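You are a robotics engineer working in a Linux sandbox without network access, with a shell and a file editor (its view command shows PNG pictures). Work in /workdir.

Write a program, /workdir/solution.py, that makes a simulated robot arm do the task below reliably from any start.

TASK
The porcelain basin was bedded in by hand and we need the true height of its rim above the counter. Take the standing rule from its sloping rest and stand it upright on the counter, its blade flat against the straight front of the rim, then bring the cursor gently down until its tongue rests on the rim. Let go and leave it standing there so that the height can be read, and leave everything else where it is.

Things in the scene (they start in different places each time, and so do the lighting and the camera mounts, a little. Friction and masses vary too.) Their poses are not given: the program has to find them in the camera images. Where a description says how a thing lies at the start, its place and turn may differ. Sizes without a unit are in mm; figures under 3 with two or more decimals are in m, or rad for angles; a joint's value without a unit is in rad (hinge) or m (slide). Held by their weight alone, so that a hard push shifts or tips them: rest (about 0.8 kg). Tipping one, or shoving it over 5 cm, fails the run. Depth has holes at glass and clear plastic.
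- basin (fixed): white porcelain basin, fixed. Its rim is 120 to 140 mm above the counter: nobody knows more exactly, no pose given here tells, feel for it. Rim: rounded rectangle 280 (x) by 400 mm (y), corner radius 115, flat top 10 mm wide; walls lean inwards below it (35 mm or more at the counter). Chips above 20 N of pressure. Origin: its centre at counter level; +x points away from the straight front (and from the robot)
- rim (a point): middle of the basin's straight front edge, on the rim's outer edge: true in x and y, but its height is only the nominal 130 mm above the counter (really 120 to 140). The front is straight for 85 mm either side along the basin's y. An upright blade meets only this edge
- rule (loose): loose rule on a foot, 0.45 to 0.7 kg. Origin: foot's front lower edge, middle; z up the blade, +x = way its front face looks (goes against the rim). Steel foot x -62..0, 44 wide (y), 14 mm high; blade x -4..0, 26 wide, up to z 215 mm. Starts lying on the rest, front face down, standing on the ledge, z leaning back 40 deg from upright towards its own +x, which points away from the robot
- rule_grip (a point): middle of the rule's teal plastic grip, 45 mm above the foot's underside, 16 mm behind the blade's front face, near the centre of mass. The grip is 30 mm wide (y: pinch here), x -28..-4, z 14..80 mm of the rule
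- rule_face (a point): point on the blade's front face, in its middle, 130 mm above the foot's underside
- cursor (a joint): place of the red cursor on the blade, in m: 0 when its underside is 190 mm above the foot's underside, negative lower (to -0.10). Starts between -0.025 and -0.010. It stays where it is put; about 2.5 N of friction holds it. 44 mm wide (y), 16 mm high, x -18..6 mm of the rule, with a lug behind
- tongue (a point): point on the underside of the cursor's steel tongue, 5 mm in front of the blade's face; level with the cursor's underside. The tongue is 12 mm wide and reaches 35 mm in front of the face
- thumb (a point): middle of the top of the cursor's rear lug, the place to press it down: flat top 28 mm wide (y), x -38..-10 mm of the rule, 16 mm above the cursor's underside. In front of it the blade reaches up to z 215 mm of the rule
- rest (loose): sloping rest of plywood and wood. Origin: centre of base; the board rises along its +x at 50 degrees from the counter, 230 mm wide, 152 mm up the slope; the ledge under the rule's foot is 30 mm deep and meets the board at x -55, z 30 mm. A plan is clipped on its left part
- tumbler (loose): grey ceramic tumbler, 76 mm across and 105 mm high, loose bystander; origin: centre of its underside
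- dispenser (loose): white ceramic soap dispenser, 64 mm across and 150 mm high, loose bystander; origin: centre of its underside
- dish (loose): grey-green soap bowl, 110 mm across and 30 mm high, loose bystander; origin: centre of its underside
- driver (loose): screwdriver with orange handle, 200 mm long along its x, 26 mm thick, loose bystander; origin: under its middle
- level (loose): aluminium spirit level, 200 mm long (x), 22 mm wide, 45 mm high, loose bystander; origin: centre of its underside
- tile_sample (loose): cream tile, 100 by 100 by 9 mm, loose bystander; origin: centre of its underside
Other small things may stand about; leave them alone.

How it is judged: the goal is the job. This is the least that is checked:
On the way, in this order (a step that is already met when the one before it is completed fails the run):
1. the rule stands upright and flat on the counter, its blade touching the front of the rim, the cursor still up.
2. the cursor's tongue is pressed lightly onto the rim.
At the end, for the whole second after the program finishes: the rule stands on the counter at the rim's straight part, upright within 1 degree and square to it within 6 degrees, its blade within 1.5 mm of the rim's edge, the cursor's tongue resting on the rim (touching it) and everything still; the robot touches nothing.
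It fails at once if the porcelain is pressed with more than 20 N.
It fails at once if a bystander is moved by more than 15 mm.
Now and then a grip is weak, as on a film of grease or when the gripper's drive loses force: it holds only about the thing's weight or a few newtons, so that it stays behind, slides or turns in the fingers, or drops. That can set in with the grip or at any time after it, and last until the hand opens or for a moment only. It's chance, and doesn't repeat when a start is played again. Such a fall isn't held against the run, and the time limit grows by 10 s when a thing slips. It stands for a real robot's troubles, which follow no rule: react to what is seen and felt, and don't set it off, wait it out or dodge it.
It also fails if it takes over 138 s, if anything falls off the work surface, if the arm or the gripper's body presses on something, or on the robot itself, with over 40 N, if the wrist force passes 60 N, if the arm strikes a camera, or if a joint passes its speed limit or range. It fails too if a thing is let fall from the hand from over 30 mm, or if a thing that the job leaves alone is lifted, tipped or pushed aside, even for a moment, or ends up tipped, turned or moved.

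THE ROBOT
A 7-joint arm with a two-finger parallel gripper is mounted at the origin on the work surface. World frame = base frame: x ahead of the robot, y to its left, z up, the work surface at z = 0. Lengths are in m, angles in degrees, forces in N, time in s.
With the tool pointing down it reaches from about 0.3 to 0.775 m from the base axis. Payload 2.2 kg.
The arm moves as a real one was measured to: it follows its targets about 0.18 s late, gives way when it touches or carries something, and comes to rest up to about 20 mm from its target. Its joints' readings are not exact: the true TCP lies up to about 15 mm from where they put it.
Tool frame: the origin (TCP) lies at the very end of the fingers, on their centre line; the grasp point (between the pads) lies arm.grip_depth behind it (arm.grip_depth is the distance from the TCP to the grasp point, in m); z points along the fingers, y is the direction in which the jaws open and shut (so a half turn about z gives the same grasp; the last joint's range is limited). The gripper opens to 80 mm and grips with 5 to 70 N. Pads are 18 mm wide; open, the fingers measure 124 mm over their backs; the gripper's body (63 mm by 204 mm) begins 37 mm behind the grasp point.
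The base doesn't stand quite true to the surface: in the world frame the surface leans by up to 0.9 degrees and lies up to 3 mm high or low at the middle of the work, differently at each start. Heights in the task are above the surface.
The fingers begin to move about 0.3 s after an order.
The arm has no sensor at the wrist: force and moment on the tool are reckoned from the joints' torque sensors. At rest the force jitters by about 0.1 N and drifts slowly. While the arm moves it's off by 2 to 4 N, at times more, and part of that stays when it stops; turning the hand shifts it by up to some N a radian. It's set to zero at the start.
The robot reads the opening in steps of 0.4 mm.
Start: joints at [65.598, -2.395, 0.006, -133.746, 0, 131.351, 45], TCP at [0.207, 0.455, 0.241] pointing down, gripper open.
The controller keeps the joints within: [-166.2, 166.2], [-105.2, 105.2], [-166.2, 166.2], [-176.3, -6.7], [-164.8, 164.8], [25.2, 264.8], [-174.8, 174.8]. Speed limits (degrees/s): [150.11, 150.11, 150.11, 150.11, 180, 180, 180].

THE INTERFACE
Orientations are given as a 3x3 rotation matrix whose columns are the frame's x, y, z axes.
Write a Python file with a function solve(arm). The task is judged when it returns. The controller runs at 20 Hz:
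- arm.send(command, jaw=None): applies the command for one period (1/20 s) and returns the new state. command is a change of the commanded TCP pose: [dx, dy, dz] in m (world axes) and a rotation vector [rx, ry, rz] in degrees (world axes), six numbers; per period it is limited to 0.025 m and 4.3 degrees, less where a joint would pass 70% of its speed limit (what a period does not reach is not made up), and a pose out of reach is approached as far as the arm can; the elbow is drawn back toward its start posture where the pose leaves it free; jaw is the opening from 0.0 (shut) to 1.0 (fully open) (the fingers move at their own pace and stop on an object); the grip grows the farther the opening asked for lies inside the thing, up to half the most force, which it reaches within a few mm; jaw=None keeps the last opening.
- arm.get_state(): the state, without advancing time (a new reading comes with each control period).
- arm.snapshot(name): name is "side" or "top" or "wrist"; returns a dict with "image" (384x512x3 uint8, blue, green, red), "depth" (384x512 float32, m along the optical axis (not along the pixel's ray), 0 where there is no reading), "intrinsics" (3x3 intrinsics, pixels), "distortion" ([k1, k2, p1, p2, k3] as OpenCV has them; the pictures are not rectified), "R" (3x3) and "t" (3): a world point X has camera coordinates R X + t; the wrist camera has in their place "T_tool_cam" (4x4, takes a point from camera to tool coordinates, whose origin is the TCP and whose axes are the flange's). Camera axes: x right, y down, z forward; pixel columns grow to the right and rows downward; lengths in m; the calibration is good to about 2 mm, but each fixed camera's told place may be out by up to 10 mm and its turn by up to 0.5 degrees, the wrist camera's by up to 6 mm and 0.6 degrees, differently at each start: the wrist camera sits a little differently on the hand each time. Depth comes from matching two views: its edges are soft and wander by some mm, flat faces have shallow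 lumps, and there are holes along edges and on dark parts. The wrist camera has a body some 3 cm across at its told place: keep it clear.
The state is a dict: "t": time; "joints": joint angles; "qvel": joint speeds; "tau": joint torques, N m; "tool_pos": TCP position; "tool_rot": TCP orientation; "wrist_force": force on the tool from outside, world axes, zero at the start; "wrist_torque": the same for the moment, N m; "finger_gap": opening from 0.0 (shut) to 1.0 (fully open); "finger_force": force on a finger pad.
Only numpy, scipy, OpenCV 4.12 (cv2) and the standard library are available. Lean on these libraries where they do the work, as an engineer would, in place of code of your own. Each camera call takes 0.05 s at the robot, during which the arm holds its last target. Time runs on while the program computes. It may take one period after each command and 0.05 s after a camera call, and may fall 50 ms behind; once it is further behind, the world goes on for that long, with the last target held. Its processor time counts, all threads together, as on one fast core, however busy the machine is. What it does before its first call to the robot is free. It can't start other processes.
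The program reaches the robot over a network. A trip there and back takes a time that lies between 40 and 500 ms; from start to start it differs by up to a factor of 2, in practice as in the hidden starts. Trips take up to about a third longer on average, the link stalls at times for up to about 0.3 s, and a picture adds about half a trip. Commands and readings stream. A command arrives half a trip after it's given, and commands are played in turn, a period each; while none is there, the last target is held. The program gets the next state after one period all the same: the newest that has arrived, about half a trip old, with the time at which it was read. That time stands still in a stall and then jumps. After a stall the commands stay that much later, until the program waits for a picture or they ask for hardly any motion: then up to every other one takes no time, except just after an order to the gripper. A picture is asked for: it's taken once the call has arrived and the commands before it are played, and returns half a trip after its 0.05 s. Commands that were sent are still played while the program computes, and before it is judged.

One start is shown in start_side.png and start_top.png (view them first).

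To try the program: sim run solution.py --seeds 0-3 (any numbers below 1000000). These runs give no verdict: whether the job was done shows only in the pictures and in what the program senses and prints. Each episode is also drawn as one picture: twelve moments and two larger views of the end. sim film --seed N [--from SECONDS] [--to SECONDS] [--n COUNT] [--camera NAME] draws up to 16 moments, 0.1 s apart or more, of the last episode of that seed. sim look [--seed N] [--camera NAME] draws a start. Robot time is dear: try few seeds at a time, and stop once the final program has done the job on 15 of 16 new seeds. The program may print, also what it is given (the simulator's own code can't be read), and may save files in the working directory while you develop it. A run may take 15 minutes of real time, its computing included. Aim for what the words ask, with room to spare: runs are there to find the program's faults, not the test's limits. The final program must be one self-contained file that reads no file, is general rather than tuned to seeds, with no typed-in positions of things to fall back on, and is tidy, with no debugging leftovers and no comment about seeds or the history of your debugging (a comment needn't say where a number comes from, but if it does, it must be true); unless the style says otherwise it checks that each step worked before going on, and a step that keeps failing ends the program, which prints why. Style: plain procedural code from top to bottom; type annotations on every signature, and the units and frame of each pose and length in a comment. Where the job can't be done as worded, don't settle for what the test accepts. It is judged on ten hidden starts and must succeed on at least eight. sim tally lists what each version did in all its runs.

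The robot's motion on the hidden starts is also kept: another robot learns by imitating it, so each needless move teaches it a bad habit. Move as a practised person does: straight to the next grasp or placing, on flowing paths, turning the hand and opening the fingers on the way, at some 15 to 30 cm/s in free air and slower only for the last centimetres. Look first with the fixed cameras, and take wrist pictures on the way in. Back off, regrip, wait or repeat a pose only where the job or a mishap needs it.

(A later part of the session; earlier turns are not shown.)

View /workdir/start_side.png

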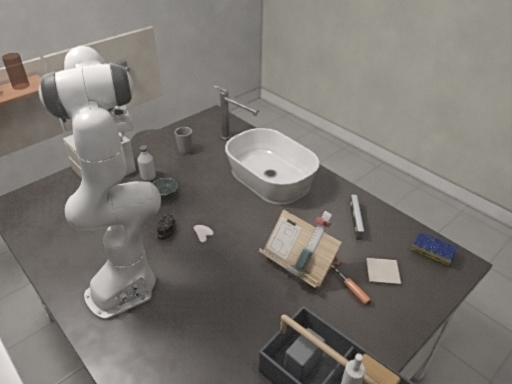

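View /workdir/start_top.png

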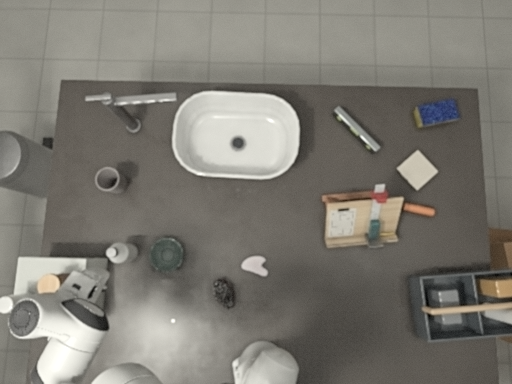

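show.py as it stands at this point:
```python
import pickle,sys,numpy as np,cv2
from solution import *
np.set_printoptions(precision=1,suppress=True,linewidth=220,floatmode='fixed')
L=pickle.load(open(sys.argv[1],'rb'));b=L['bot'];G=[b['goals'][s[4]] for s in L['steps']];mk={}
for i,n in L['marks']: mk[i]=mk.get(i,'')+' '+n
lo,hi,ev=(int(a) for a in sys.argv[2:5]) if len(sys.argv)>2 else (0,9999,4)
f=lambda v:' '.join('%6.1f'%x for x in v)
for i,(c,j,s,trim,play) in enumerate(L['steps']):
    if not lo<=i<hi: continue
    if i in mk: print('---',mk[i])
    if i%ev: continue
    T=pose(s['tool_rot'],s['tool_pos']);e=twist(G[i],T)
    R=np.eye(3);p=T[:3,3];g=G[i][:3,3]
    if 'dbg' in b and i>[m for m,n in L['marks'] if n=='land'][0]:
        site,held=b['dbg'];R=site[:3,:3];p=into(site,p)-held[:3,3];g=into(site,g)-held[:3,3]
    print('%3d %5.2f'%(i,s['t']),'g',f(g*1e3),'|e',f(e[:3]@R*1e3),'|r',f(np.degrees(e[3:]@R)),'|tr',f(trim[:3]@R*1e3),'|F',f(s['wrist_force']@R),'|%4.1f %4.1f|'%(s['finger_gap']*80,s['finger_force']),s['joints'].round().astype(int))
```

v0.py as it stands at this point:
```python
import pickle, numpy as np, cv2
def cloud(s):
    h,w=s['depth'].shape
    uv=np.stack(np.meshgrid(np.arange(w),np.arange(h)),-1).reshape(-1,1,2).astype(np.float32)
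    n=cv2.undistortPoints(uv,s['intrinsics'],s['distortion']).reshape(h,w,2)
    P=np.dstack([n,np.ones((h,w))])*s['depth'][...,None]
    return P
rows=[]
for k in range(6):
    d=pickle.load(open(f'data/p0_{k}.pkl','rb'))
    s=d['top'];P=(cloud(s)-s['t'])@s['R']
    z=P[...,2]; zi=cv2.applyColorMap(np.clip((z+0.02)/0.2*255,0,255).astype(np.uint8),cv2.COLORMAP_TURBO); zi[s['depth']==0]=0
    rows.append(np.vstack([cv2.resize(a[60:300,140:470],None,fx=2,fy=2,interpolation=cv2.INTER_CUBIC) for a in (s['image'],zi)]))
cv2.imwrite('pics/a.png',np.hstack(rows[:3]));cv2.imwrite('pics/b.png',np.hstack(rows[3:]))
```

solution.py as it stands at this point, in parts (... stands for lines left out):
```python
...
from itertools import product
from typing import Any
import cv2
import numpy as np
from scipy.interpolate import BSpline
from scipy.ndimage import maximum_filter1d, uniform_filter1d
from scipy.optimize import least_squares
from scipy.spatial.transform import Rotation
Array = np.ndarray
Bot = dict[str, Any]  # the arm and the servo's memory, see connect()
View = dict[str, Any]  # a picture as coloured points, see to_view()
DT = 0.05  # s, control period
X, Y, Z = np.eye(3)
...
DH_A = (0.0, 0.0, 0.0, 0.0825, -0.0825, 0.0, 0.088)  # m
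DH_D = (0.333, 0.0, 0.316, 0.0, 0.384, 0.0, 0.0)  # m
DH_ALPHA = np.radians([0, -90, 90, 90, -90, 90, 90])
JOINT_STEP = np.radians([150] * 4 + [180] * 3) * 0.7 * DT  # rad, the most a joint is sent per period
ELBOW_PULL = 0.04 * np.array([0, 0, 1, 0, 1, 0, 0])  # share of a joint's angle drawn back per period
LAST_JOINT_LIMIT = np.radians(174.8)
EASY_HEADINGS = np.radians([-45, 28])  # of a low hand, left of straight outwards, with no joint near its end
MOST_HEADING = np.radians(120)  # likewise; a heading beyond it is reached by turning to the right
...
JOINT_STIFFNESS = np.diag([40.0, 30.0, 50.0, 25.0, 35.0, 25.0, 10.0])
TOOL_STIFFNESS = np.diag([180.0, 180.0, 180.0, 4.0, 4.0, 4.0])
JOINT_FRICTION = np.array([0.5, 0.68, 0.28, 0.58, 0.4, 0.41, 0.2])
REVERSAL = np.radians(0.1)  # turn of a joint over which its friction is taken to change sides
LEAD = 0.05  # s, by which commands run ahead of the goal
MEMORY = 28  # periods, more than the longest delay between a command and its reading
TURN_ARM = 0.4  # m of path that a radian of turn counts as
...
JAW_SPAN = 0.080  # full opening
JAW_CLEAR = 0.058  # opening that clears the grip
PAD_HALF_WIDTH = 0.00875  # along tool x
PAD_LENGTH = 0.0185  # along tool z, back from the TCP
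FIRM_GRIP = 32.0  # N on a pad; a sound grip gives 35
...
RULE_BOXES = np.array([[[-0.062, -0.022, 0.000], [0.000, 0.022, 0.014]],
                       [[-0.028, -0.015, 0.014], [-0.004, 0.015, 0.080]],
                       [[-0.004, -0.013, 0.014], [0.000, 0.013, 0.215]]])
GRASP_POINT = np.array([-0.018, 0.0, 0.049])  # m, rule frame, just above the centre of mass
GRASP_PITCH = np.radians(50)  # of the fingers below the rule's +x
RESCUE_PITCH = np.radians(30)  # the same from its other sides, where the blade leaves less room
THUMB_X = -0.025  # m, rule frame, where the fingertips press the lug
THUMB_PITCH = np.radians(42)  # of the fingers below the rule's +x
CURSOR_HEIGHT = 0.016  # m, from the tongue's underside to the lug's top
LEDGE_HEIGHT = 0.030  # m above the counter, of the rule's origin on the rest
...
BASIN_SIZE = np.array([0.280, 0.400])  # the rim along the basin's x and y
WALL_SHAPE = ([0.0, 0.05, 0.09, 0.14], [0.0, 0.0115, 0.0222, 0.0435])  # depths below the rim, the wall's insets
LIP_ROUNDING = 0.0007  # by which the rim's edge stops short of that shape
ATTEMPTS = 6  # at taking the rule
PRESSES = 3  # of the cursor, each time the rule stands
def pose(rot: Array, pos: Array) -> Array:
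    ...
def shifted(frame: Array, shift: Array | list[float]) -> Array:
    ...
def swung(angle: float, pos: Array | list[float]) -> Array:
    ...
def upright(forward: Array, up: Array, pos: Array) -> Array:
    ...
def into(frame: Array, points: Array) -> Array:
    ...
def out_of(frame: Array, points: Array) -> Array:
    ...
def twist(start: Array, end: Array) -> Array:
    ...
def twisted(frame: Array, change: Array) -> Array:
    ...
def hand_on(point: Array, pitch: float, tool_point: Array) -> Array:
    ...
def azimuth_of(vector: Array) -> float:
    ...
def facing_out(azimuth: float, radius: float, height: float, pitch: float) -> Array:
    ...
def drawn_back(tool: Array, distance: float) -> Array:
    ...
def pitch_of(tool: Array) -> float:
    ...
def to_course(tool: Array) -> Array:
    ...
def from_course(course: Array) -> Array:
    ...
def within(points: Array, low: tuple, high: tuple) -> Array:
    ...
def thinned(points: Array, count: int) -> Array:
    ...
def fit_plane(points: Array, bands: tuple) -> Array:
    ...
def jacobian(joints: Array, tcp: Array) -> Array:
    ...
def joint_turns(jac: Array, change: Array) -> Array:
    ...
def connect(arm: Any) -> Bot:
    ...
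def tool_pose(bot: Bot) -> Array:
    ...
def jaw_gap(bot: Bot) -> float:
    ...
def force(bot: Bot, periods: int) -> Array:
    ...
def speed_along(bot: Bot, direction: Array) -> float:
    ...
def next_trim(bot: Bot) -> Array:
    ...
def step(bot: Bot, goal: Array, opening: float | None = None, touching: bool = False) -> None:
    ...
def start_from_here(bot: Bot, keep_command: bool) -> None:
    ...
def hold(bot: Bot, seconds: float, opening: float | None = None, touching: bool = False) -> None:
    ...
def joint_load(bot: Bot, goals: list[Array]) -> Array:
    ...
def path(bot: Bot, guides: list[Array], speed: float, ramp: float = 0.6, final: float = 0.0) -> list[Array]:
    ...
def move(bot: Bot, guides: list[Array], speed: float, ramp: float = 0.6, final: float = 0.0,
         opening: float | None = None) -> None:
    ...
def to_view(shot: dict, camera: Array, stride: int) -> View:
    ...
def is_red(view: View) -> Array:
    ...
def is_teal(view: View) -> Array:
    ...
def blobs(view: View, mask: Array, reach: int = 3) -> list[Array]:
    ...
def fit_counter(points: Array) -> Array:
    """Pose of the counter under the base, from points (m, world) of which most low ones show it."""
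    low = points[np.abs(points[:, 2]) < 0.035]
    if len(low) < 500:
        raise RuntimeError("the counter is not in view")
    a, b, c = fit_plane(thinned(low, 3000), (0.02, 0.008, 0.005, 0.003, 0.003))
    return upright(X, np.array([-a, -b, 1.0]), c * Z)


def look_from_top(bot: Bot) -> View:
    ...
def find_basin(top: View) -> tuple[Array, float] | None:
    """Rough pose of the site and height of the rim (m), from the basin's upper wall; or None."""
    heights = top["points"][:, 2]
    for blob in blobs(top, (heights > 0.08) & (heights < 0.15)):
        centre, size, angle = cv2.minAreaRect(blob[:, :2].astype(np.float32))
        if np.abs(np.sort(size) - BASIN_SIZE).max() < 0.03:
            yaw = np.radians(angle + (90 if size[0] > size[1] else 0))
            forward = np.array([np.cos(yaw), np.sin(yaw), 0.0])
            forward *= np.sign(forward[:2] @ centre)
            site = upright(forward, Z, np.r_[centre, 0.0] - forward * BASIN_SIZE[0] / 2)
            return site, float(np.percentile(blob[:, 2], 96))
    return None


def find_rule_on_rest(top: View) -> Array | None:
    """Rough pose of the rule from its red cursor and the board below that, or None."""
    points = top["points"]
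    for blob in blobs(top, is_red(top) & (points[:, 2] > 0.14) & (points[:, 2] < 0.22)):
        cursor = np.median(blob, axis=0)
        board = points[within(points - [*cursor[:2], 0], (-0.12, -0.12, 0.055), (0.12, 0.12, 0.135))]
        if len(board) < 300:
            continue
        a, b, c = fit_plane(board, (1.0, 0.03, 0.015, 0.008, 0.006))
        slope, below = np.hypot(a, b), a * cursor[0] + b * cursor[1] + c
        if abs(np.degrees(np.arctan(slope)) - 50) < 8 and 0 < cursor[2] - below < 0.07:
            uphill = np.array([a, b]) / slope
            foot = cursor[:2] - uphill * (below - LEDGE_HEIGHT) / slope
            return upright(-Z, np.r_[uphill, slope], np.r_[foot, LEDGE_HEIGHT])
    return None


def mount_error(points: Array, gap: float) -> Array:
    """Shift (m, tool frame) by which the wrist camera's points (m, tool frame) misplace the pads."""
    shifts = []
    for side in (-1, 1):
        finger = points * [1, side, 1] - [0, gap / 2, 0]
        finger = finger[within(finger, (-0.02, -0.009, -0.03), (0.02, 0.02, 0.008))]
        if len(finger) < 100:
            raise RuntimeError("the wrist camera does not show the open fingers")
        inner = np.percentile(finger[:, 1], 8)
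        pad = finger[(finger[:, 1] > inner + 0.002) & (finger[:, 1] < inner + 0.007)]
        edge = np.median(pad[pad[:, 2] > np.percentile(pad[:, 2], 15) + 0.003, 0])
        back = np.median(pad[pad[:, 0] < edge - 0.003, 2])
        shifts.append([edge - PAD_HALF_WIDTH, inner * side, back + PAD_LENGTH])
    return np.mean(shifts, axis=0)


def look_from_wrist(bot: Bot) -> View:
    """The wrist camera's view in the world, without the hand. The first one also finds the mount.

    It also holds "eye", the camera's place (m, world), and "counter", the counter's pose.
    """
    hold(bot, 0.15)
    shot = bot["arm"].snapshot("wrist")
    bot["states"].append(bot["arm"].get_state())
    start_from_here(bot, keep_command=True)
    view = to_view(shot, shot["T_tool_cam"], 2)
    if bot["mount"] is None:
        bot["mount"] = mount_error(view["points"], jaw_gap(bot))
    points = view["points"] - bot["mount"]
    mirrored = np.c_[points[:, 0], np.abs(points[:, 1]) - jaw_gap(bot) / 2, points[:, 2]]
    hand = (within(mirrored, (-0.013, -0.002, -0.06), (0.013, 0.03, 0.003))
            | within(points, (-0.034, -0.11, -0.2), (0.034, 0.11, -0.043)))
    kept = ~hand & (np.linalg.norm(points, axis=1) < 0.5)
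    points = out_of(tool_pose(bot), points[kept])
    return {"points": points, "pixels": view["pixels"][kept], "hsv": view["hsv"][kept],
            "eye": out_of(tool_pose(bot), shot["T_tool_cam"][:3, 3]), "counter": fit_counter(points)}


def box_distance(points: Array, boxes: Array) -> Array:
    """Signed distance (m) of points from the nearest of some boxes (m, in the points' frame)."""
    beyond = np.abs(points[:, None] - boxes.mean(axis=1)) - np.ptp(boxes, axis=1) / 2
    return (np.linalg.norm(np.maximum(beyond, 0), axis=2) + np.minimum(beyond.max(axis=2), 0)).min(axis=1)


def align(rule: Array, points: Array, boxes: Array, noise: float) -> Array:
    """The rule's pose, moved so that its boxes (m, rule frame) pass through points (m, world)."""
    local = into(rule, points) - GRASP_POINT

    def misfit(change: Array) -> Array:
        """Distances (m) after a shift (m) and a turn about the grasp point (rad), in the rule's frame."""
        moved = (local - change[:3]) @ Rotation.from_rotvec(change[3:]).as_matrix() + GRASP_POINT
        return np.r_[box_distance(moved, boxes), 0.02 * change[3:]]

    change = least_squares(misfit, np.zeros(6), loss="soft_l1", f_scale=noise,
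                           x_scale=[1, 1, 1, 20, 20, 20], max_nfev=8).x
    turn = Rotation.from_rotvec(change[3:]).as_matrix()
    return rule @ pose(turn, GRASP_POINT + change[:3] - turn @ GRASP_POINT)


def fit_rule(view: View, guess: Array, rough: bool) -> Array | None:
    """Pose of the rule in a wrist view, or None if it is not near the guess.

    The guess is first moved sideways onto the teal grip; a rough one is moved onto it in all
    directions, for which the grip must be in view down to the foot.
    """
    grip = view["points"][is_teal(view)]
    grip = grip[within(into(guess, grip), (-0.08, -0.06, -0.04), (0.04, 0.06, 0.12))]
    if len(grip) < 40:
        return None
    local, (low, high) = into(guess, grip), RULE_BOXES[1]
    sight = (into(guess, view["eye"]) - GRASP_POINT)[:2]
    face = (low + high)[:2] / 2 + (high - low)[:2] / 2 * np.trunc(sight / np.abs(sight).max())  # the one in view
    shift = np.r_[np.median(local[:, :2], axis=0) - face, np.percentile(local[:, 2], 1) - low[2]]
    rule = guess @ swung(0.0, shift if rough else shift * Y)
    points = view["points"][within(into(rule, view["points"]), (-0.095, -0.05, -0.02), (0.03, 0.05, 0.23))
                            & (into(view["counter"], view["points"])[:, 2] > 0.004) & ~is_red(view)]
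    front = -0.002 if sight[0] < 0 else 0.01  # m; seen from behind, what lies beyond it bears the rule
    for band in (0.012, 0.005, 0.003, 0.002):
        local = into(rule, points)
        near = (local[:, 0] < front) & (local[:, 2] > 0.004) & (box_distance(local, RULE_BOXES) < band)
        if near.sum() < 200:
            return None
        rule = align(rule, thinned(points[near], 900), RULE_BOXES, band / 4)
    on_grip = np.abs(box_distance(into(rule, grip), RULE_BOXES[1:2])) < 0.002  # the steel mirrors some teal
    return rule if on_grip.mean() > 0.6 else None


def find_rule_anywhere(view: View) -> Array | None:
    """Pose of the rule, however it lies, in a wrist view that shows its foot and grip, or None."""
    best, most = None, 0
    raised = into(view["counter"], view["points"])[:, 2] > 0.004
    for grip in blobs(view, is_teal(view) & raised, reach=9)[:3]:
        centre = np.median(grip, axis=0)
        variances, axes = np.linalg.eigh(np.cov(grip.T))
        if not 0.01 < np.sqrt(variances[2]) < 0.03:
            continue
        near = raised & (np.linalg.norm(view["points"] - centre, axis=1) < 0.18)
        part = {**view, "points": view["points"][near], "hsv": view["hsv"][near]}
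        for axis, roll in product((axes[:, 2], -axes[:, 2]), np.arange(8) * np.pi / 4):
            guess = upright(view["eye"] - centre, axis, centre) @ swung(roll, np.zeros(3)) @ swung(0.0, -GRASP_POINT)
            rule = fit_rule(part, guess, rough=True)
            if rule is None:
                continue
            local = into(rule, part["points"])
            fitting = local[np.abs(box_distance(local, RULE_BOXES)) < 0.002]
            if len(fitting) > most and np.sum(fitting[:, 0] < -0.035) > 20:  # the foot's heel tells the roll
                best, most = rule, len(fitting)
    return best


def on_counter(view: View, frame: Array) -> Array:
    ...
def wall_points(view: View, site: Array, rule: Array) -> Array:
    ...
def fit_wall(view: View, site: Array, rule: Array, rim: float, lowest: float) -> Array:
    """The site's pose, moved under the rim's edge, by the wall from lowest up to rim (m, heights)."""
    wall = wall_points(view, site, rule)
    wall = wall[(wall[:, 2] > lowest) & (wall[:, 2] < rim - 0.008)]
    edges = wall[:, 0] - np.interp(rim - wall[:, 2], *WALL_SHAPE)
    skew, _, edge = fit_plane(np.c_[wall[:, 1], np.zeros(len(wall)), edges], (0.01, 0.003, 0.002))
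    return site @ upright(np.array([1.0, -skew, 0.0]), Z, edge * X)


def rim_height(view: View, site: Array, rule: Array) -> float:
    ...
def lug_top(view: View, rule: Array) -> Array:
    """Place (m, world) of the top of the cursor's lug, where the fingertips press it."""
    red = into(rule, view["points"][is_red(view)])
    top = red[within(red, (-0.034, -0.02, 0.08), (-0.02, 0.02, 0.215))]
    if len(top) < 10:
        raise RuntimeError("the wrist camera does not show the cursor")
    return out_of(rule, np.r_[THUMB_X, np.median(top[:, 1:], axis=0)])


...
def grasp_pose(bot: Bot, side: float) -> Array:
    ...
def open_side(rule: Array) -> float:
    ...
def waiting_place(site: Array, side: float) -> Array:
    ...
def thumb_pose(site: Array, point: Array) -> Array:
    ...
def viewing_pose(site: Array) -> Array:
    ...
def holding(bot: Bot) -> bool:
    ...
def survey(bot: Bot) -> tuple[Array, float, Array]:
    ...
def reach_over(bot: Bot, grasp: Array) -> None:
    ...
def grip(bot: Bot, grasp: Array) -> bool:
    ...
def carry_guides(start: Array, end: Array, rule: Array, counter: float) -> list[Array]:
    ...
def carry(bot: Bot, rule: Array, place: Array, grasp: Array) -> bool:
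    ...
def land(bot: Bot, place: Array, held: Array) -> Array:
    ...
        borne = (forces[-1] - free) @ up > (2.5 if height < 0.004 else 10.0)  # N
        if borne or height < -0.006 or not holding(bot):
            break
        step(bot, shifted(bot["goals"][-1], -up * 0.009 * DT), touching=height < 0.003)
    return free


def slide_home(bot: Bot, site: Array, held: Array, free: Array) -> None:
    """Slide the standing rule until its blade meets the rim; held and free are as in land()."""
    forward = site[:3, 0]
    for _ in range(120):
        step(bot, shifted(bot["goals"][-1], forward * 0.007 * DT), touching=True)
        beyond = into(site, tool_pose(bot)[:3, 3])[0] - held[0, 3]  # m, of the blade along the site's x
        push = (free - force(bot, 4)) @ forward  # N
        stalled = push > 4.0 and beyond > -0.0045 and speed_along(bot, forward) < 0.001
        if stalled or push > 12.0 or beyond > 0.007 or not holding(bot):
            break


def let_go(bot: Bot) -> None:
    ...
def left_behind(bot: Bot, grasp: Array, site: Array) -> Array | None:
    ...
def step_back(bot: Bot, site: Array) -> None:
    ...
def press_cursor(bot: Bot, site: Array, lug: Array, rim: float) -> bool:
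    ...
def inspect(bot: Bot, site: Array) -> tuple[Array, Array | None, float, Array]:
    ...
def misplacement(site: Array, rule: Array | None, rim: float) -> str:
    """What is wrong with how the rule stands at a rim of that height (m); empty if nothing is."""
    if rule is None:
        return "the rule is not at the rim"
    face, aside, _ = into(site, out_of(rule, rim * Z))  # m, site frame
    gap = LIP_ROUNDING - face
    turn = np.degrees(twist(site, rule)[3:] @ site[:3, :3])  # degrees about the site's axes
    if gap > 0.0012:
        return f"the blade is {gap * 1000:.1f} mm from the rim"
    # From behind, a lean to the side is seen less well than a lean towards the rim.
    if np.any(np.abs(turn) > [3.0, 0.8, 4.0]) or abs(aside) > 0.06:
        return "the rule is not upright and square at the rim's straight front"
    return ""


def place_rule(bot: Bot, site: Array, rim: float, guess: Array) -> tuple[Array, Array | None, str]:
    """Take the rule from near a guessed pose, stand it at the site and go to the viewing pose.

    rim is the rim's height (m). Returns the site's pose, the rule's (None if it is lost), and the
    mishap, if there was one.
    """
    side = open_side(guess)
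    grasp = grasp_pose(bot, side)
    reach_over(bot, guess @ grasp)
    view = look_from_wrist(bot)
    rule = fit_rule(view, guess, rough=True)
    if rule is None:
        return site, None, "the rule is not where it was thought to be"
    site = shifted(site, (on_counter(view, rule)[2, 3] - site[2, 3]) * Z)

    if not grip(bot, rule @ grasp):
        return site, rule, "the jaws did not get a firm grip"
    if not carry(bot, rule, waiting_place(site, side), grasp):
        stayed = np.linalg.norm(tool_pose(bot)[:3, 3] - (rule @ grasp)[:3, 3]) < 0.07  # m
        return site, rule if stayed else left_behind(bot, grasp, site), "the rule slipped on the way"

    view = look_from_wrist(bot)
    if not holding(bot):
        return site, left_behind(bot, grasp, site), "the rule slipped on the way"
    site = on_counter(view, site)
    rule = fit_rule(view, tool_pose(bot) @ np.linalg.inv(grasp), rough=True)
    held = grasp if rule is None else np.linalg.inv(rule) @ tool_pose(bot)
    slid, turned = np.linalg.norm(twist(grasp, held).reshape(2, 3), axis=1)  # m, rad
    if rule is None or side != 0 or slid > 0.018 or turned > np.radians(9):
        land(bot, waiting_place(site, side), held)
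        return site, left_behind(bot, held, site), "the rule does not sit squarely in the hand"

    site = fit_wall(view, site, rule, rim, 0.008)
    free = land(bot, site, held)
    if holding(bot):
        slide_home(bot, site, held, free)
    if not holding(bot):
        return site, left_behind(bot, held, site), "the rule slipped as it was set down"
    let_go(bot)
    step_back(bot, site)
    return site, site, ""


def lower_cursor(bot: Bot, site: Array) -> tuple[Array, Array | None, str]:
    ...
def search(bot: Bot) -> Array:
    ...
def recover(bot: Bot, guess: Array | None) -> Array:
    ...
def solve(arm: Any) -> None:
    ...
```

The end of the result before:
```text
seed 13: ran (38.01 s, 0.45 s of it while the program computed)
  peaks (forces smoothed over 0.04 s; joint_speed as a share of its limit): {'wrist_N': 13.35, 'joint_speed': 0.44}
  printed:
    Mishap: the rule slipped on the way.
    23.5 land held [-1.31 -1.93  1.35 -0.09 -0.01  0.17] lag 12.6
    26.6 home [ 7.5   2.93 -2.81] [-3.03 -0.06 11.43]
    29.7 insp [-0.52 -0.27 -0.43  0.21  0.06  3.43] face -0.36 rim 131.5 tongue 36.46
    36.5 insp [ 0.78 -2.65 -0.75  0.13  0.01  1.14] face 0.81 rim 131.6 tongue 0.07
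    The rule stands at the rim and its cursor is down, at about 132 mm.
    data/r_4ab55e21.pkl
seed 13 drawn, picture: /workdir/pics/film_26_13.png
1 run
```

```bash
cd /workdir && python3 show.py data/r_4ab55e21.pkl 140 210 3 | cut -c1-150;  python3 show.py data/r_4ab55e21.pkl 345 500 6 | cut -c1-150; sim tally | tail -2
```

```text
141  8.27 g  430.3 -265.5   76.6 |e    1.0   -0.8    1.6 |r    0.3   -0.0    0.2 |tr    4.1   -4.5    6.8 |F    3.2   -1.1    1.0 |49.7  0.0| [ -23   
144  8.41 g  430.3 -265.5   76.6 |e    1.1   -0.7    1.5 |r    0.4   -0.0    0.3 |tr    4.1   -4.5    6.8 |F    3.0    0.3    1.1 |35.8  0.7| [ -24   
---  carry
147  8.57 g  430.3 -265.5   76.7 |e    1.4   -0.0    1.3 |r    0.4   -0.0    0.5 |tr    4.1   -4.5    6.8 |F    2.9    0.6    4.0 |29.8 34.9| [ -24   
150  8.68 g  430.3 -265.4   81.1 |e    1.5   -0.2   -3.0 |r    0.4   -0.0    0.6 |tr    3.6   -4.5    6.4 |F    3.9   -1.0    0.8 |29.8 26.0| [ -24   
153  8.78 g  430.3 -265.4   79.7 |e    1.5   -0.2   -1.7 |r    0.4   -0.0    0.7 |tr    3.3   -4.5    6.1 |F    3.4   -0.8    2.7 |29.8 22.3| [ -25   
156  8.95 g  430.3 -265.5   76.7 |e    1.5   -0.2    1.3 |r    0.5   -0.0    0.8 |tr    3.1   -4.4    5.9 |F    3.1   -0.6    2.6 |29.8 22.2| [ -25   
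---  recover
159  9.15 g  430.3 -265.5   76.6 |e    1.5   -0.2    1.3 |r    0.4    0.0    0.9 |tr    3.0   -4.4    5.8 |F    4.1   -0.9    1.0 |29.8 22.2| [ -25   
162  9.30 g  430.3 -265.5   76.6 |e    1.6   -0.2    1.4 |r    0.1    0.2    0.7 |tr    3.0   -4.4    5.8 |F    3.6   -1.7   -2.1 |29.8 22.2| [ -25   
165  9.47 g  430.3 -265.5   76.6 |e    1.7   -0.1    1.4 |r    0.0    0.2    0.3 |tr    3.0   -4.4    5.8 |F    3.1   -1.3   -1.0 |29.8 22.2| [ -25   
168  9.57 g  430.3 -265.5   76.6 |e    1.7   -0.2    1.4 |r    0.0    0.2    0.0 |tr    3.0   -4.4    5.8 |F    3.3   -1.6   -0.4 |29.8 22.2| [ -25   
---  let_go
171  9.68 g  430.3 -265.5   76.6 |e    1.7   -0.2    1.4 |r   -0.0    0.2   -0.1 |tr    3.0   -4.4    5.8 |F    3.5   -1.5    0.5 |29.8 22.2| [ -25   
174  9.90 g  432.1 -265.7   78.0 |e    0.0    0.0   -0.0 |r    0.0   -0.0   -0.0 |tr    3.0   -4.4    5.8 |F    3.3   -0.9    2.5 |29.8 22.2| [ -26   
177 10.02 g  432.1 -265.7   78.0 |e    0.0    0.0   -0.1 |r   -0.0   -0.0   -0.0 |tr    3.0   -4.4    5.8 |F    3.3   -1.1    2.5 |29.8 22.2| [ -26   
180 10.17 g  432.1 -265.7   78.1 |e    0.1    0.0   -0.2 |r   -0.0   -0.0   -0.0 |tr    3.0   -4.4    5.8 |F    3.1   -0.9    2.5 |29.8 22.2| [ -26   
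183 10.35 g  432.0 -265.6   85.1 |e    0.2   -0.1   -7.3 |r   -0.0   -0.0   -0.0 |tr    2.9   -4.4    5.9 |F    3.7   -1.2    1.1 |29.8  5.8| [ -26   
186 10.48 g  431.9 -265.3  108.0 |e    0.3   -0.5  -30.2 |r   -0.1   -0.0   -0.3 |tr    2.9   -4.4    5.9 |F    3.5   -2.0    0.8 |39.5  0.0| [ -26   
189 10.66 g  431.8 -264.9  134.8 |e    0.7   -0.3  -57.0 |r   -0.1    0.0   -0.4 |tr    2.9   -4.4    5.9 |F    4.0   -2.3    0.1 |55.7  0.0| [ -26   
192 10.81 g  431.7 -264.8  147.0 |e    0.8   -0.5  -69.2 |r   -0.1    0.1   -0.4 |tr    2.8   -4.5    5.9 |F    4.0   -1.8   -0.4 |58.0  0.0| [ -26   
---  reach_over
195 10.88 g  431.7 -264.8  148.0 |e    1.3   -0.8  -68.9 |r   -0.3   -0.0   -0.3 |tr    2.7   -4.6    5.9 |F    4.1   -1.1   -0.9 |58.0  0.0| [ -26   
198 11.07 g  431.1 -264.6  148.2 |e    2.9   -0.6  -48.6 |r   -0.3    0.2    0.7 |tr    2.7   -4.6    5.9 |F    3.0   -1.5   -1.8 |58.0  0.0| [ -26   
201 11.26 g  429.0 -264.1  149.0 |e    5.8   -0.1   -9.9 |r   -0.1   -0.0    3.5 |tr    2.6   -4.6    5.9 |F    3.9   -0.3    1.7 |58.0  0.0| [ -27   
204 11.42 g  425.0 -263.1  150.1 |e    9.9   -1.3    7.8 |r   -0.3   -0.4    8.3 |tr    2.6   -4.6    5.9 |F    3.9   -1.8    2.2 |58.0  0.0| [ -27   
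207 11.54 g  421.0 -262.1  150.2 |e   13.2   -2.4    8.2 |r   -0.3   -0.3   13.1 |tr    2.0   -4.6    4.0 |F    3.5   -1.7   -0.6 |58.0  0.0| [ -27   
348 19.32 g  533.0  138.0   98.4 |e  -17.0  -20.8  -11.2 |r   -2.4   14.2    7.9 |tr    2.5   -5.2    4.7 |F    2.6   -2.5   -5.6 |29.8 35.0| [  24   
354 19.61 g  533.0  138.4   98.4 |e   -5.2   -5.9   -9.9 |r   -0.7    5.7    2.8 |tr    2.2   -4.4    6.1 |F    2.3   -1.0   -4.8 |29.8 35.0| [  39   
---  land
360 20.59 g  -40.0    0.3   34.4 |e   -4.6   -0.7    0.9 |r   -0.3    0.3    0.3 |tr    7.9   -2.8   18.4 |F    2.6   -1.3   -5.1 |29.8 35.0| [  43   
366 20.93 g  -21.4    0.1   28.8 |e  -23.1   -1.1    6.4 |r   -1.1    1.5    1.5 |tr    7.7   -2.6   18.1 |F    2.4   -1.9   -5.0 |29.8 35.0| [  43   
372 21.23 g  -10.7    0.0   11.5 |e  -26.1   -1.8   25.5 |r   -0.7    1.7    1.6 |tr    7.7   -1.9   18.1 |F    1.3   -1.3   -5.1 |29.8 35.0| [  41   
378 21.51 g  -10.0   -0.0    5.6 |e   -6.5   -1.2   32.9 |r    0.2    0.1    1.0 |tr    7.6   -1.6   17.1 |F    1.2   -1.1    0.6 |29.8  0.5| [  38   
384 21.85 g  -10.0   -0.0    2.8 |e    2.9   -0.8   23.8 |r    0.3   -1.0    0.8 |tr    6.9   -1.5   15.8 |F    0.8   -1.8    3.6 |29.8  1.9| [  36   
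390 22.13 g  -10.0   -0.0    0.1 |e    3.9   -0.7   24.4 |r    0.5   -1.1    0.6 |tr    5.6   -1.4   12.7 |F    1.2   -2.3    4.3 |29.8  2.0| [  36   
396 22.43 g  -10.0   -0.0   -2.6 |e    4.0   -0.8   26.3 |r    0.7   -1.3    0.3 |tr    4.6   -1.1    5.6 |F    1.6   -1.9    6.1 |29.8  2.5| [  35   
402 22.70 g  -10.0   -0.0   -5.3 |e    4.2   -0.8   27.4 |r    0.8   -1.4    0.1 |tr    3.6   -0.9    0.7 |F    1.3   -2.4    5.4 |29.8  3.2| [  35   
408 23.02 g  -10.0   -0.0   -8.0 |e    4.5   -1.0   24.8 |r    0.7   -1.4   -0.5 |tr    2.4   -0.7   -3.6 |F    1.4   -2.4    6.8 |29.8  3.8| [  35   
414 23.30 g  -10.0   -0.0  -10.7 |e    4.3   -1.1   19.3 |r    0.5   -1.1   -0.6 |tr    1.2   -0.4   -7.5 |F    1.7   -2.4    6.5 |29.8  3.7| [  35   
---  slide_home
420 23.62 g   -9.3   -0.0  -12.5 |e    3.0   -1.2   13.3 |r    0.2   -0.8   -0.5 |tr    0.5   -0.1   -8.7 |F    2.5   -3.5    6.9 |29.8  3.5| [  34   
426 23.90 g   -7.2   -0.0  -12.5 |e    0.6   -1.0    9.8 |r    0.1   -0.8   -0.1 |tr    0.5   -0.1   -8.7 |F   -0.3   -3.5   11.0 |29.8  3.3| [  34   
432 24.21 g   -5.1   -0.0  -12.5 |e   -1.4   -0.9    9.8 |r    0.1   -0.9    0.0 |tr    0.5   -0.1   -8.7 |F   -1.4   -3.4   11.7 |29.8  3.4| [  33   
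438 24.53 g   -3.0   -0.0  -12.5 |e   -3.0   -0.5    9.8 |r    0.1   -0.9    0.2 |tr    0.5   -0.1   -8.7 |F   -0.9   -3.7   12.0 |29.8  3.5| [  33   
444 24.83 g   -0.9   -0.0  -12.5 |e   -3.5    0.4    9.8 |r    0.1   -0.9    0.3 |tr    0.5   -0.1   -8.7 |F   -2.0   -2.9   11.3 |29.8  3.5| [  33   
450 25.15 g    1.2   -0.0  -12.5 |e   -3.6    1.2    9.8 |r    0.1   -0.9    0.4 |tr    0.5   -0.1   -8.7 |F   -1.4   -2.9   12.2 |29.8  3.4| [  33   
456 25.43 g    3.3   -0.0  -12.5 |e   -3.8    1.7    9.7 |r    0.1   -0.9    0.4 |tr    0.5   -0.1   -8.7 |F   -1.1   -2.6   12.0 |29.8  3.4| [  33   
462 25.69 g    5.4   -0.0  -12.5 |e   -4.2    2.1    9.7 |r    0.1   -0.9    0.5 |tr    0.5   -0.1   -8.7 |F   -0.9   -2.1   12.2 |29.8  3.4| [  33   
468 26.03 g    7.5   -0.0  -12.5 |e   -4.0    2.5    9.7 |r    0.1   -0.9    0.5 |tr    0.5   -0.1   -8.7 |F   -1.7   -1.1   11.6 |29.8  3.3| [  33   
474 26.33 g    9.6   -0.0  -12.5 |e   -4.0    2.7    9.7 |r    0.0   -0.9    0.6 |tr    0.5   -0.1   -8.7 |F   -1.9   -2.0   12.2 |29.8  3.3| [  32   
---  let_go
480 26.65 g   11.3   -0.0  -12.5 |e   -3.5    3.0    9.6 |r   -0.0   -0.9    0.6 |tr    0.5   -0.1   -8.7 |F   -2.4   -2.3   12.2 |29.8  3.3| [  32   
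486 26.89 g    8.6    3.0   -2.8 |e    1.0    0.0   -0.0 |r   -0.0   -0.0    0.0 |tr    0.5   -0.1   -8.7 |F   -1.7   -1.1   11.5 |29.8  3.3| [  32   
---  step_back
492 27.23 g    8.2    3.0   -2.6 |e    3.8    0.1   -0.2 |r   -0.0   -0.0    0.0 |tr    0.1   -0.1   -8.7 |F   -0.9   -1.2   11.8 |29.8  3.3| [  32   
498 27.53 g  -10.5    3.0   10.5 |e   23.1    0.2  -13.3 |r   -0.1    0.2    0.2 |tr   -1.7   -0.2   -8.7 |F   -0.1   -1.5   11.0 |36.2  0.0| [  32   
version 12, dev.py: 1 runs, on seeds 13; peak wrist force 13 N, highest fall 0 mm, largest shift of a thing to be left alone 0 mm
The program as it stands hasn't run.
```

```bash
cd /workdir && python3 - <<'E'
s=open('solution.py').read()
def rep(a,b):
    global s
    assert s.count(a)==1,(s.count(a),a)
    s=s.replace(a,b)
rep('''def slide_home(bot: Bot, site: Array, held: Array, free: Array) -> None:
    """Slide the standing rule until its blade meets the rim; held and free are as in land()."""''','''def slide_home(bot: Bot, site: Array, held: Array, free: Array) -> bool:
    """Slide the standing rule to the rim; held and free are as in land(). Tells whether the rim was felt."""''')
rep('''        if stalled or push > 12.0 or beyond > 0.007 or not holding(bot):
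            break
''','''        if beyond > 0.007 or not holding(bot):
            break
        if stalled or push > 12.0:
            return True
    return False
''')
rep('''    if holding(bot):
        slide_home(bot, site, held, free)
    if not holding(bot):
        return site, left_behind(bot, held, site), "the rule slipped as it was set down"
''','''    if not (holding(bot) and slide_home(bot, site, held, free)):
        return site, left_behind(bot, held, site), "the blade was not felt to meet the rim"
''')
rep("if gap > 0.0012:","if gap > 0.0008:")
rep("[3.0, 0.8, 4.0]","[3.0, 0.8, 3.0]")
rep("low = points[np.abs(points[:, 2]) < 0.035]","low = points[np.abs(points[:, 2]) < 0.035]  # m, world")
rep('heights = top["points"][:, 2]\n','heights = top["points"][:, 2]  # m, world\n')
rep('    points = top["points"]\n','    points = top["points"]  # m, world\n')
rep("- [0, gap / 2, 0]\n","- [0, gap / 2, 0]  # m, tool axes, outwards from the pad's face\n")
rep('points = view["points"] - bot["mount"]\n','points = view["points"] - bot["mount"]  # m, tool frame\n')
rep("(0.04, 0.06, 0.12))]\n","(0.04, 0.06, 0.12))]  # m, rule frame\n")
rep("for band in (0.012, 0.005, 0.003, 0.002):","for band in (0.012, 0.005, 0.003, 0.002):  # m")
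rep('''view["points"])[:, 2] > 0.004
    for grip''','''view["points"])[:, 2] > 0.004  # m above the counter
    for grip''')
rep("np.sqrt(variances[2]) < 0.03:","np.sqrt(variances[2]) < 0.03:  # m, spread along its length")
rep('''view["points"][is_red(view)])
    top''','''view["points"][is_red(view)])  # m, rule frame
    top''')
rep("*WALL_SHAPE)\n","*WALL_SHAPE)  # m, site x\n")
rep("def align(rule: Array, points: Array, boxes: Array, noise: float)","def align(rule: Array, points: Array, noise: float)")
rep("moved so that its boxes (m, rule frame) pass through points (m, world).","moved so that its faces pass through points (m, world) good to about noise (m).")
rep("box_distance(moved, boxes)","box_distance(moved, RULE_BOXES)")
rep("900), RULE_BOXES, band / 4)","900), band / 4)")
open('solution.py','w').write(s)
E
awk 'length>120' solution.py; python3 -m pyflakes solution.py 2>/dev/null; sim run solution.py --seeds 200-203
```

```text
seed 200: ran (29.47 s, 0.28 s of it while the program computed)
  peaks (forces smoothed over 0.04 s; joint_speed as a share of its limit): {'wrist_N': 12.31, 'joint_speed': 0.53}
  printed:
    The rule stands at the rim and its cursor is down, at about 131 mm.
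seed 201: ran (29.57 s, 0.3 s of it while the program computed)
  peaks (forces smoothed over 0.04 s; joint_speed as a share of its limit): {'wrist_N': 11.62, 'joint_speed': 0.43}
  printed:
    The rule stands at the rim and its cursor is down, at about 137 mm.
seed 202: ran (28.1 s, 0.29 s of it while the program computed)
  peaks (forces smoothed over 0.04 s; joint_speed as a share of its limit): {'wrist_N': 8.59, 'joint_speed': 0.43}
  printed:
    The rule stands at the rim and its cursor is down, at about 129 mm.
seed 203: ran (28.99 s, 0.24 s of it while the program computed)
  peaks (forces smoothed over 0.04 s; joint_speed as a share of its limit): {'wrist_N': 9.22, 'joint_speed': 0.4}
  printed:
    The rule stands at the rim and its cursor is down, at about 129 mm.
seed 200 drawn, picture: /workdir/pics/film_30_200.png
seed 201 drawn, picture: /workdir/pics/film_30_201.png
seed 202 drawn, picture: /workdir/pics/film_30_202.png
seed 203 drawn, picture: /workdir/pics/film_30_203.png
4 run
```

View /workdir/pics/film_30_201.png

```bash
cd /workdir && sim run solution.py --seeds 204-209 | grep -v drawn
```

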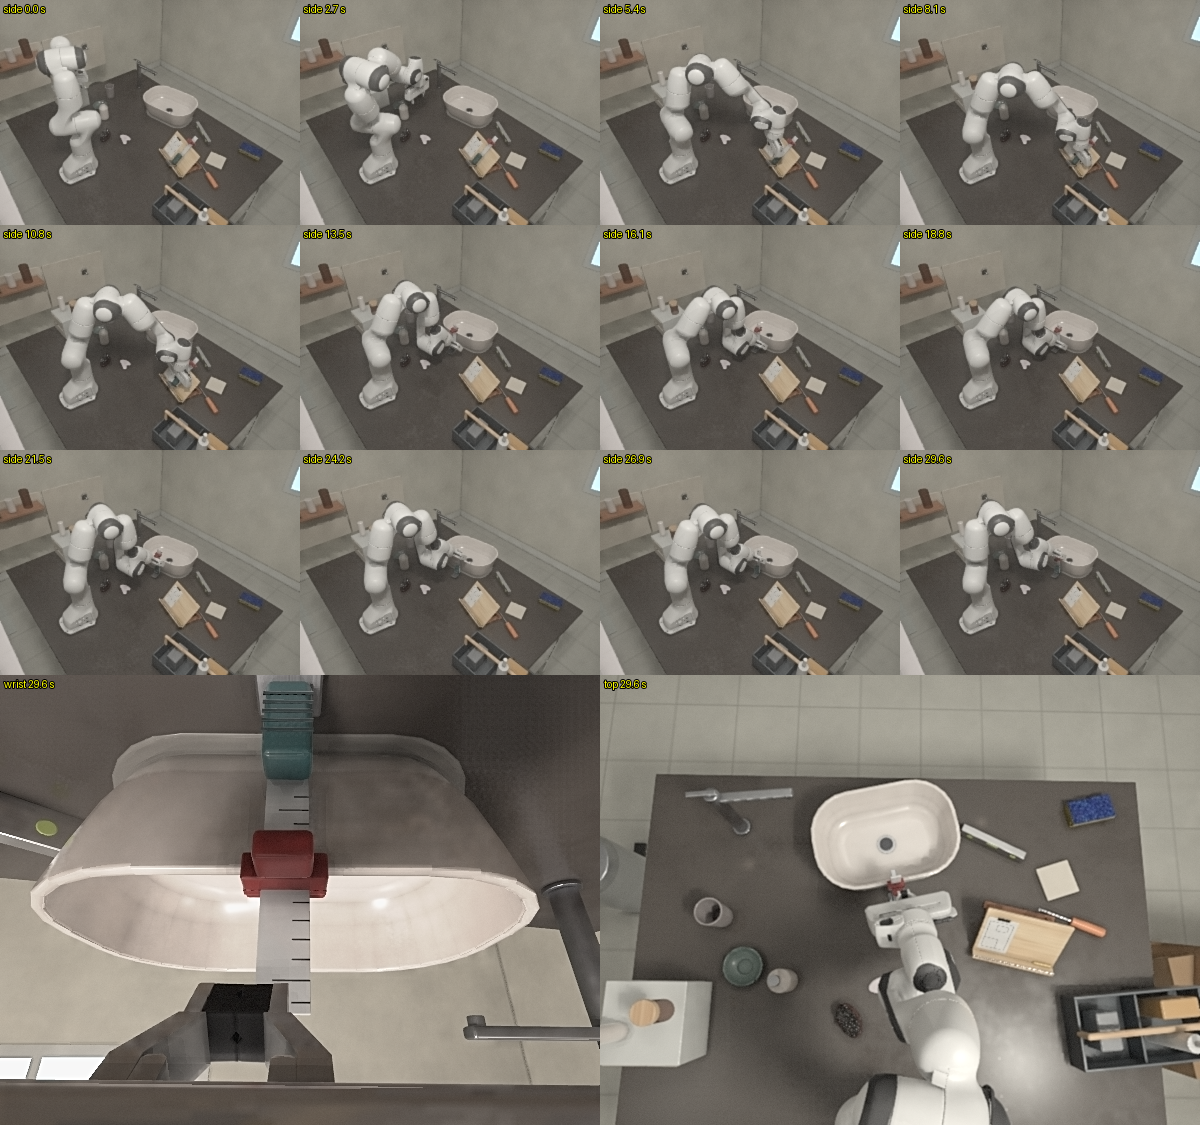

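```text
seed 204: ran (33.86 s, 0.24 s of it while the program computed)
  peaks (forces smoothed over 0.04 s; joint_speed as a share of its limit): {'wrist_N': 11.44, 'joint_speed': 0.68}
  printed:
    The rule stands at the rim and its cursor is down, at about 120 mm.
seed 205: ran (28.1 s, 0.25 s of it while the program computed)
  peaks (forces smoothed over 0.04 s; joint_speed as a share of its limit): {'wrist_N': 10.94, 'joint_speed': 0.4}
  printed:
    The rule stands at the rim and its cursor is down, at about 128 mm.
seed 206: ran (36.96 s, 0.28 s of it while the program computed)
  peaks (forces smoothed over 0.04 s; joint_speed as a share of its limit): {'wrist_N': 12.42, 'joint_speed': 0.42}
  printed:
    Mishap: the rule slipped on the way.
    The rule stands at the rim and its cursor is down, at about 138 mm.
seed 207: ran (28.54 s, 0.27 s of it while the program computed)
  peaks (forces smoothed over 0.04 s; joint_speed as a share of its limit): {'wrist_N': 7.89, 'joint_speed': 0.45}
  printed:
    The rule stands at the rim and its cursor is down, at about 136 mm.
seed 208: ran (27.82 s, 0.27 s of it while the program computed)
  peaks (forces smoothed over 0.04 s; joint_speed as a share of its limit): {'wrist_N': 9.24, 'joint_speed': 0.42}
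  printed:
    The rule stands at the rim and its cursor is down, at about 138 mm.
seed 209: ran (28.96 s, 0.31 s of it while the program computed)
  peaks (forces smoothed over 0.04 s; joint_speed as a share of its limit): {'wrist_N': 12.42, 'joint_speed': 0.56}
  printed:
    The rule stands at the rim and its cursor is down, at about 137 mm.
6 run
```

View /workdir/pics/film_31_204.png

```bash
cd /workdir && ls pics | grep _20; sim run solution.py --seeds 210-215 | grep -v drawn; sim tally | tail -3
```

```text
The path /workdir/pics/film_31_204.png does not exist. Please provide a valid path.
```

```text
film_20_7.png
film_30_200.png
film_30_201.png
film_30_202.png
film_30_203.png
film_36_204.png
film_36_205.png
film_36_206.png
film_36_207.png
film_36_208.png
film_36_209.png
seed 210: ran (29.69 s, 0.36 s of it while the program computed)
  peaks (forces smoothed over 0.04 s; joint_speed as a share of its limit): {'wrist_N': 10.17, 'joint_speed': 0.42}
  printed:
    The rule stands at the rim and its cursor is down, at about 130 mm.
seed 211: ran (27.72 s, 0.35 s of it while the program computed)
  peaks (forces smoothed over 0.04 s; joint_speed as a share of its limit): {'wrist_N': 8.46, 'joint_speed': 0.38}
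  printed:
    The rule stands at the rim and its cursor is down, at about 126 mm.
seed 212: ran (30.02 s, 0.37 s of it while the program computed)
  peaks (forces smoothed over 0.04 s; joint_speed as a share of its limit): {'wrist_N': 10.02, 'joint_speed': 0.41}
  printed:
    The rule stands at the rim and its cursor is down, at about 123 mm.
seed 213: ran (28.86 s, 0.34 s of it while the program computed)
  peaks (forces smoothed over 0.04 s; joint_speed as a share of its limit): {'wrist_N': 12.37, 'joint_speed': 0.41}
  printed:
    The rule stands at the rim and its cursor is down, at about 127 mm.
seed 214: ran (32.93 s, 0.33 s of it while the program computed)
  peaks (forces smoothed over 0.04 s; joint_speed as a share of its limit): {'wrist_N': 8.3, 'joint_speed': 0.42}
  printed:
    Mishap: the rule slipped on the way.
    The rule stands at the rim and its cursor is down, at about 129 mm.
seed 215: ran (30.01 s, 0.19 s of it while the program computed)
  peaks (forces smoothed over 0.04 s; joint_speed as a share of its limit): {'wrist_N': 11.26, 'joint_speed': 0.39}
  printed:
    The rule stands at the rim and its cursor is down, at about 124 mm.
6 run
version 11, dev.py: 3 runs, on seeds 10-12; peak wrist force 12 N, highest fall 0 mm, largest shift of a thing to be left alone 2 mm
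version 12, dev.py: 1 runs, on seeds 13; peak wrist force 13 N, highest fall 0 mm, largest shift of a thing to be left alone 0 mm
version 13, solution.py as it stands: 16 runs, on seeds 200-215; peak wrist force 12 N, highest fall 0 mm, largest shift of a thing to be left alone 4 mm
```

```bash
cd /workdir && python3 - <<'E'
import cv2,glob,numpy as np
T=[]
for s in range(200,216):
    im=cv2.imread(glob.glob('pics/film_*_%d.png'%s)[0]);w=cv2.resize(im[675:,:600],(260,195));t=cv2.resize(im[740:1060,660:1140],(260,195))
    x=np.hstack([w,t]);cv2.putText(x,str(s),(4,190),0,.6,(0,255,255),2);T.append(x)
cv2.imwrite('pics/b.png',np.vstack([np.hstack(T[i:i+4]) for i in range(0,16,4)]))
E
md5sum solution.py; grep -nE "print\(|seed|debug|mark" solution.py; python3 - <<'E'
import ast
t=ast.parse(open('/workdir/solution.py').read());src=open('/workdir/solution.py').read()
for f in ast.walk(t):
    if isinstance(f,ast.FunctionDef):
        if f.returns is None or any(a.annotation is None for a in f.args.args) or not ast.get_docstring(f): print('bad',f.name)
        if src.count(f.name)<2: print('unused',f.name)
for n in t.body:
    if isinstance(n,ast.Assign) and isinstance(n.targets[0],ast.Name) and src.count(n.targets[0].id)<2: print('unused',n.targets[0].id)
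E
```

View /workdir/pics/b.png

View /workdir/pics/film_36_204.png

```text
86de14a90ac59390dc9c961c317e62e5  solution.py
873:            print(f"The rule stands at the rim and its cursor is down, at about {rim * 1000:.0f} mm.")
918:            print(f"Mishap: {mishap}.")
921:        print(f"Giving up: {reason}.")
```

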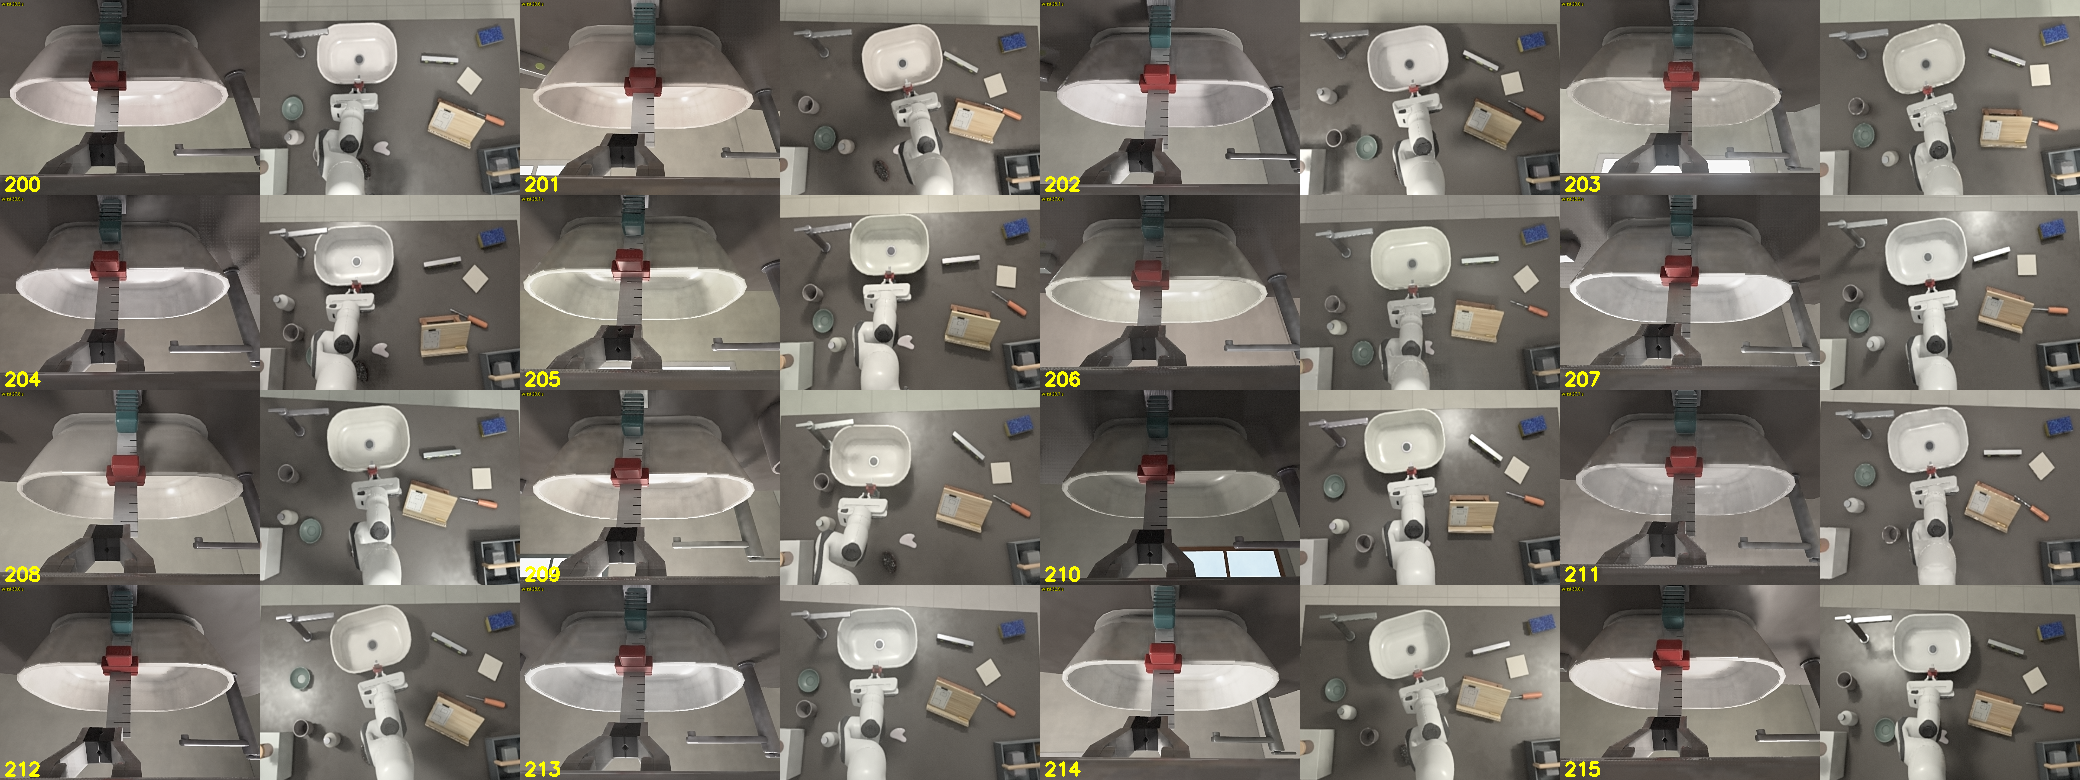

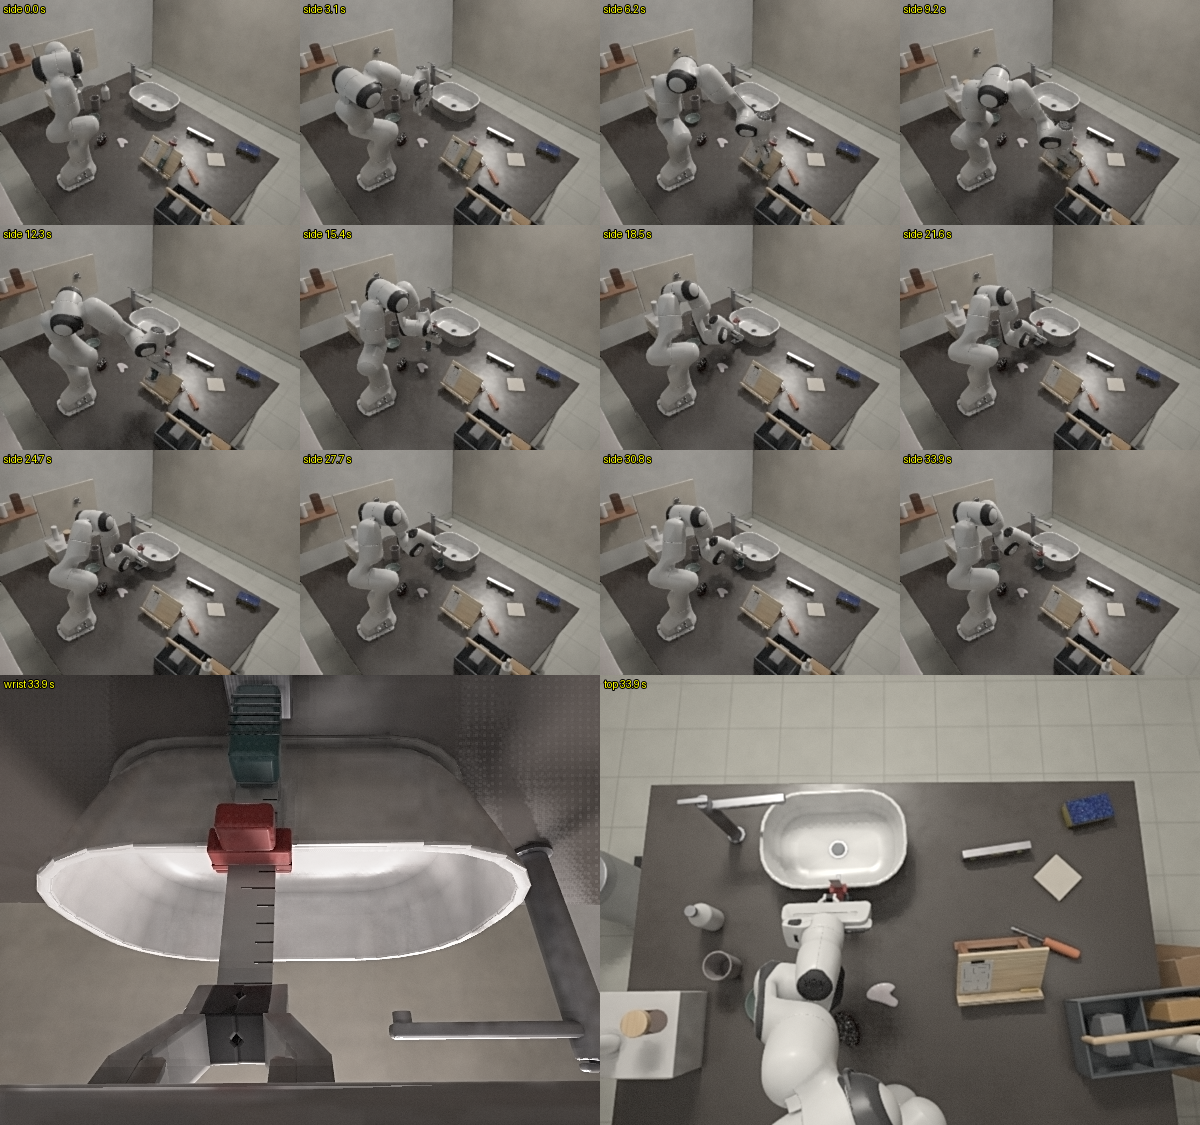

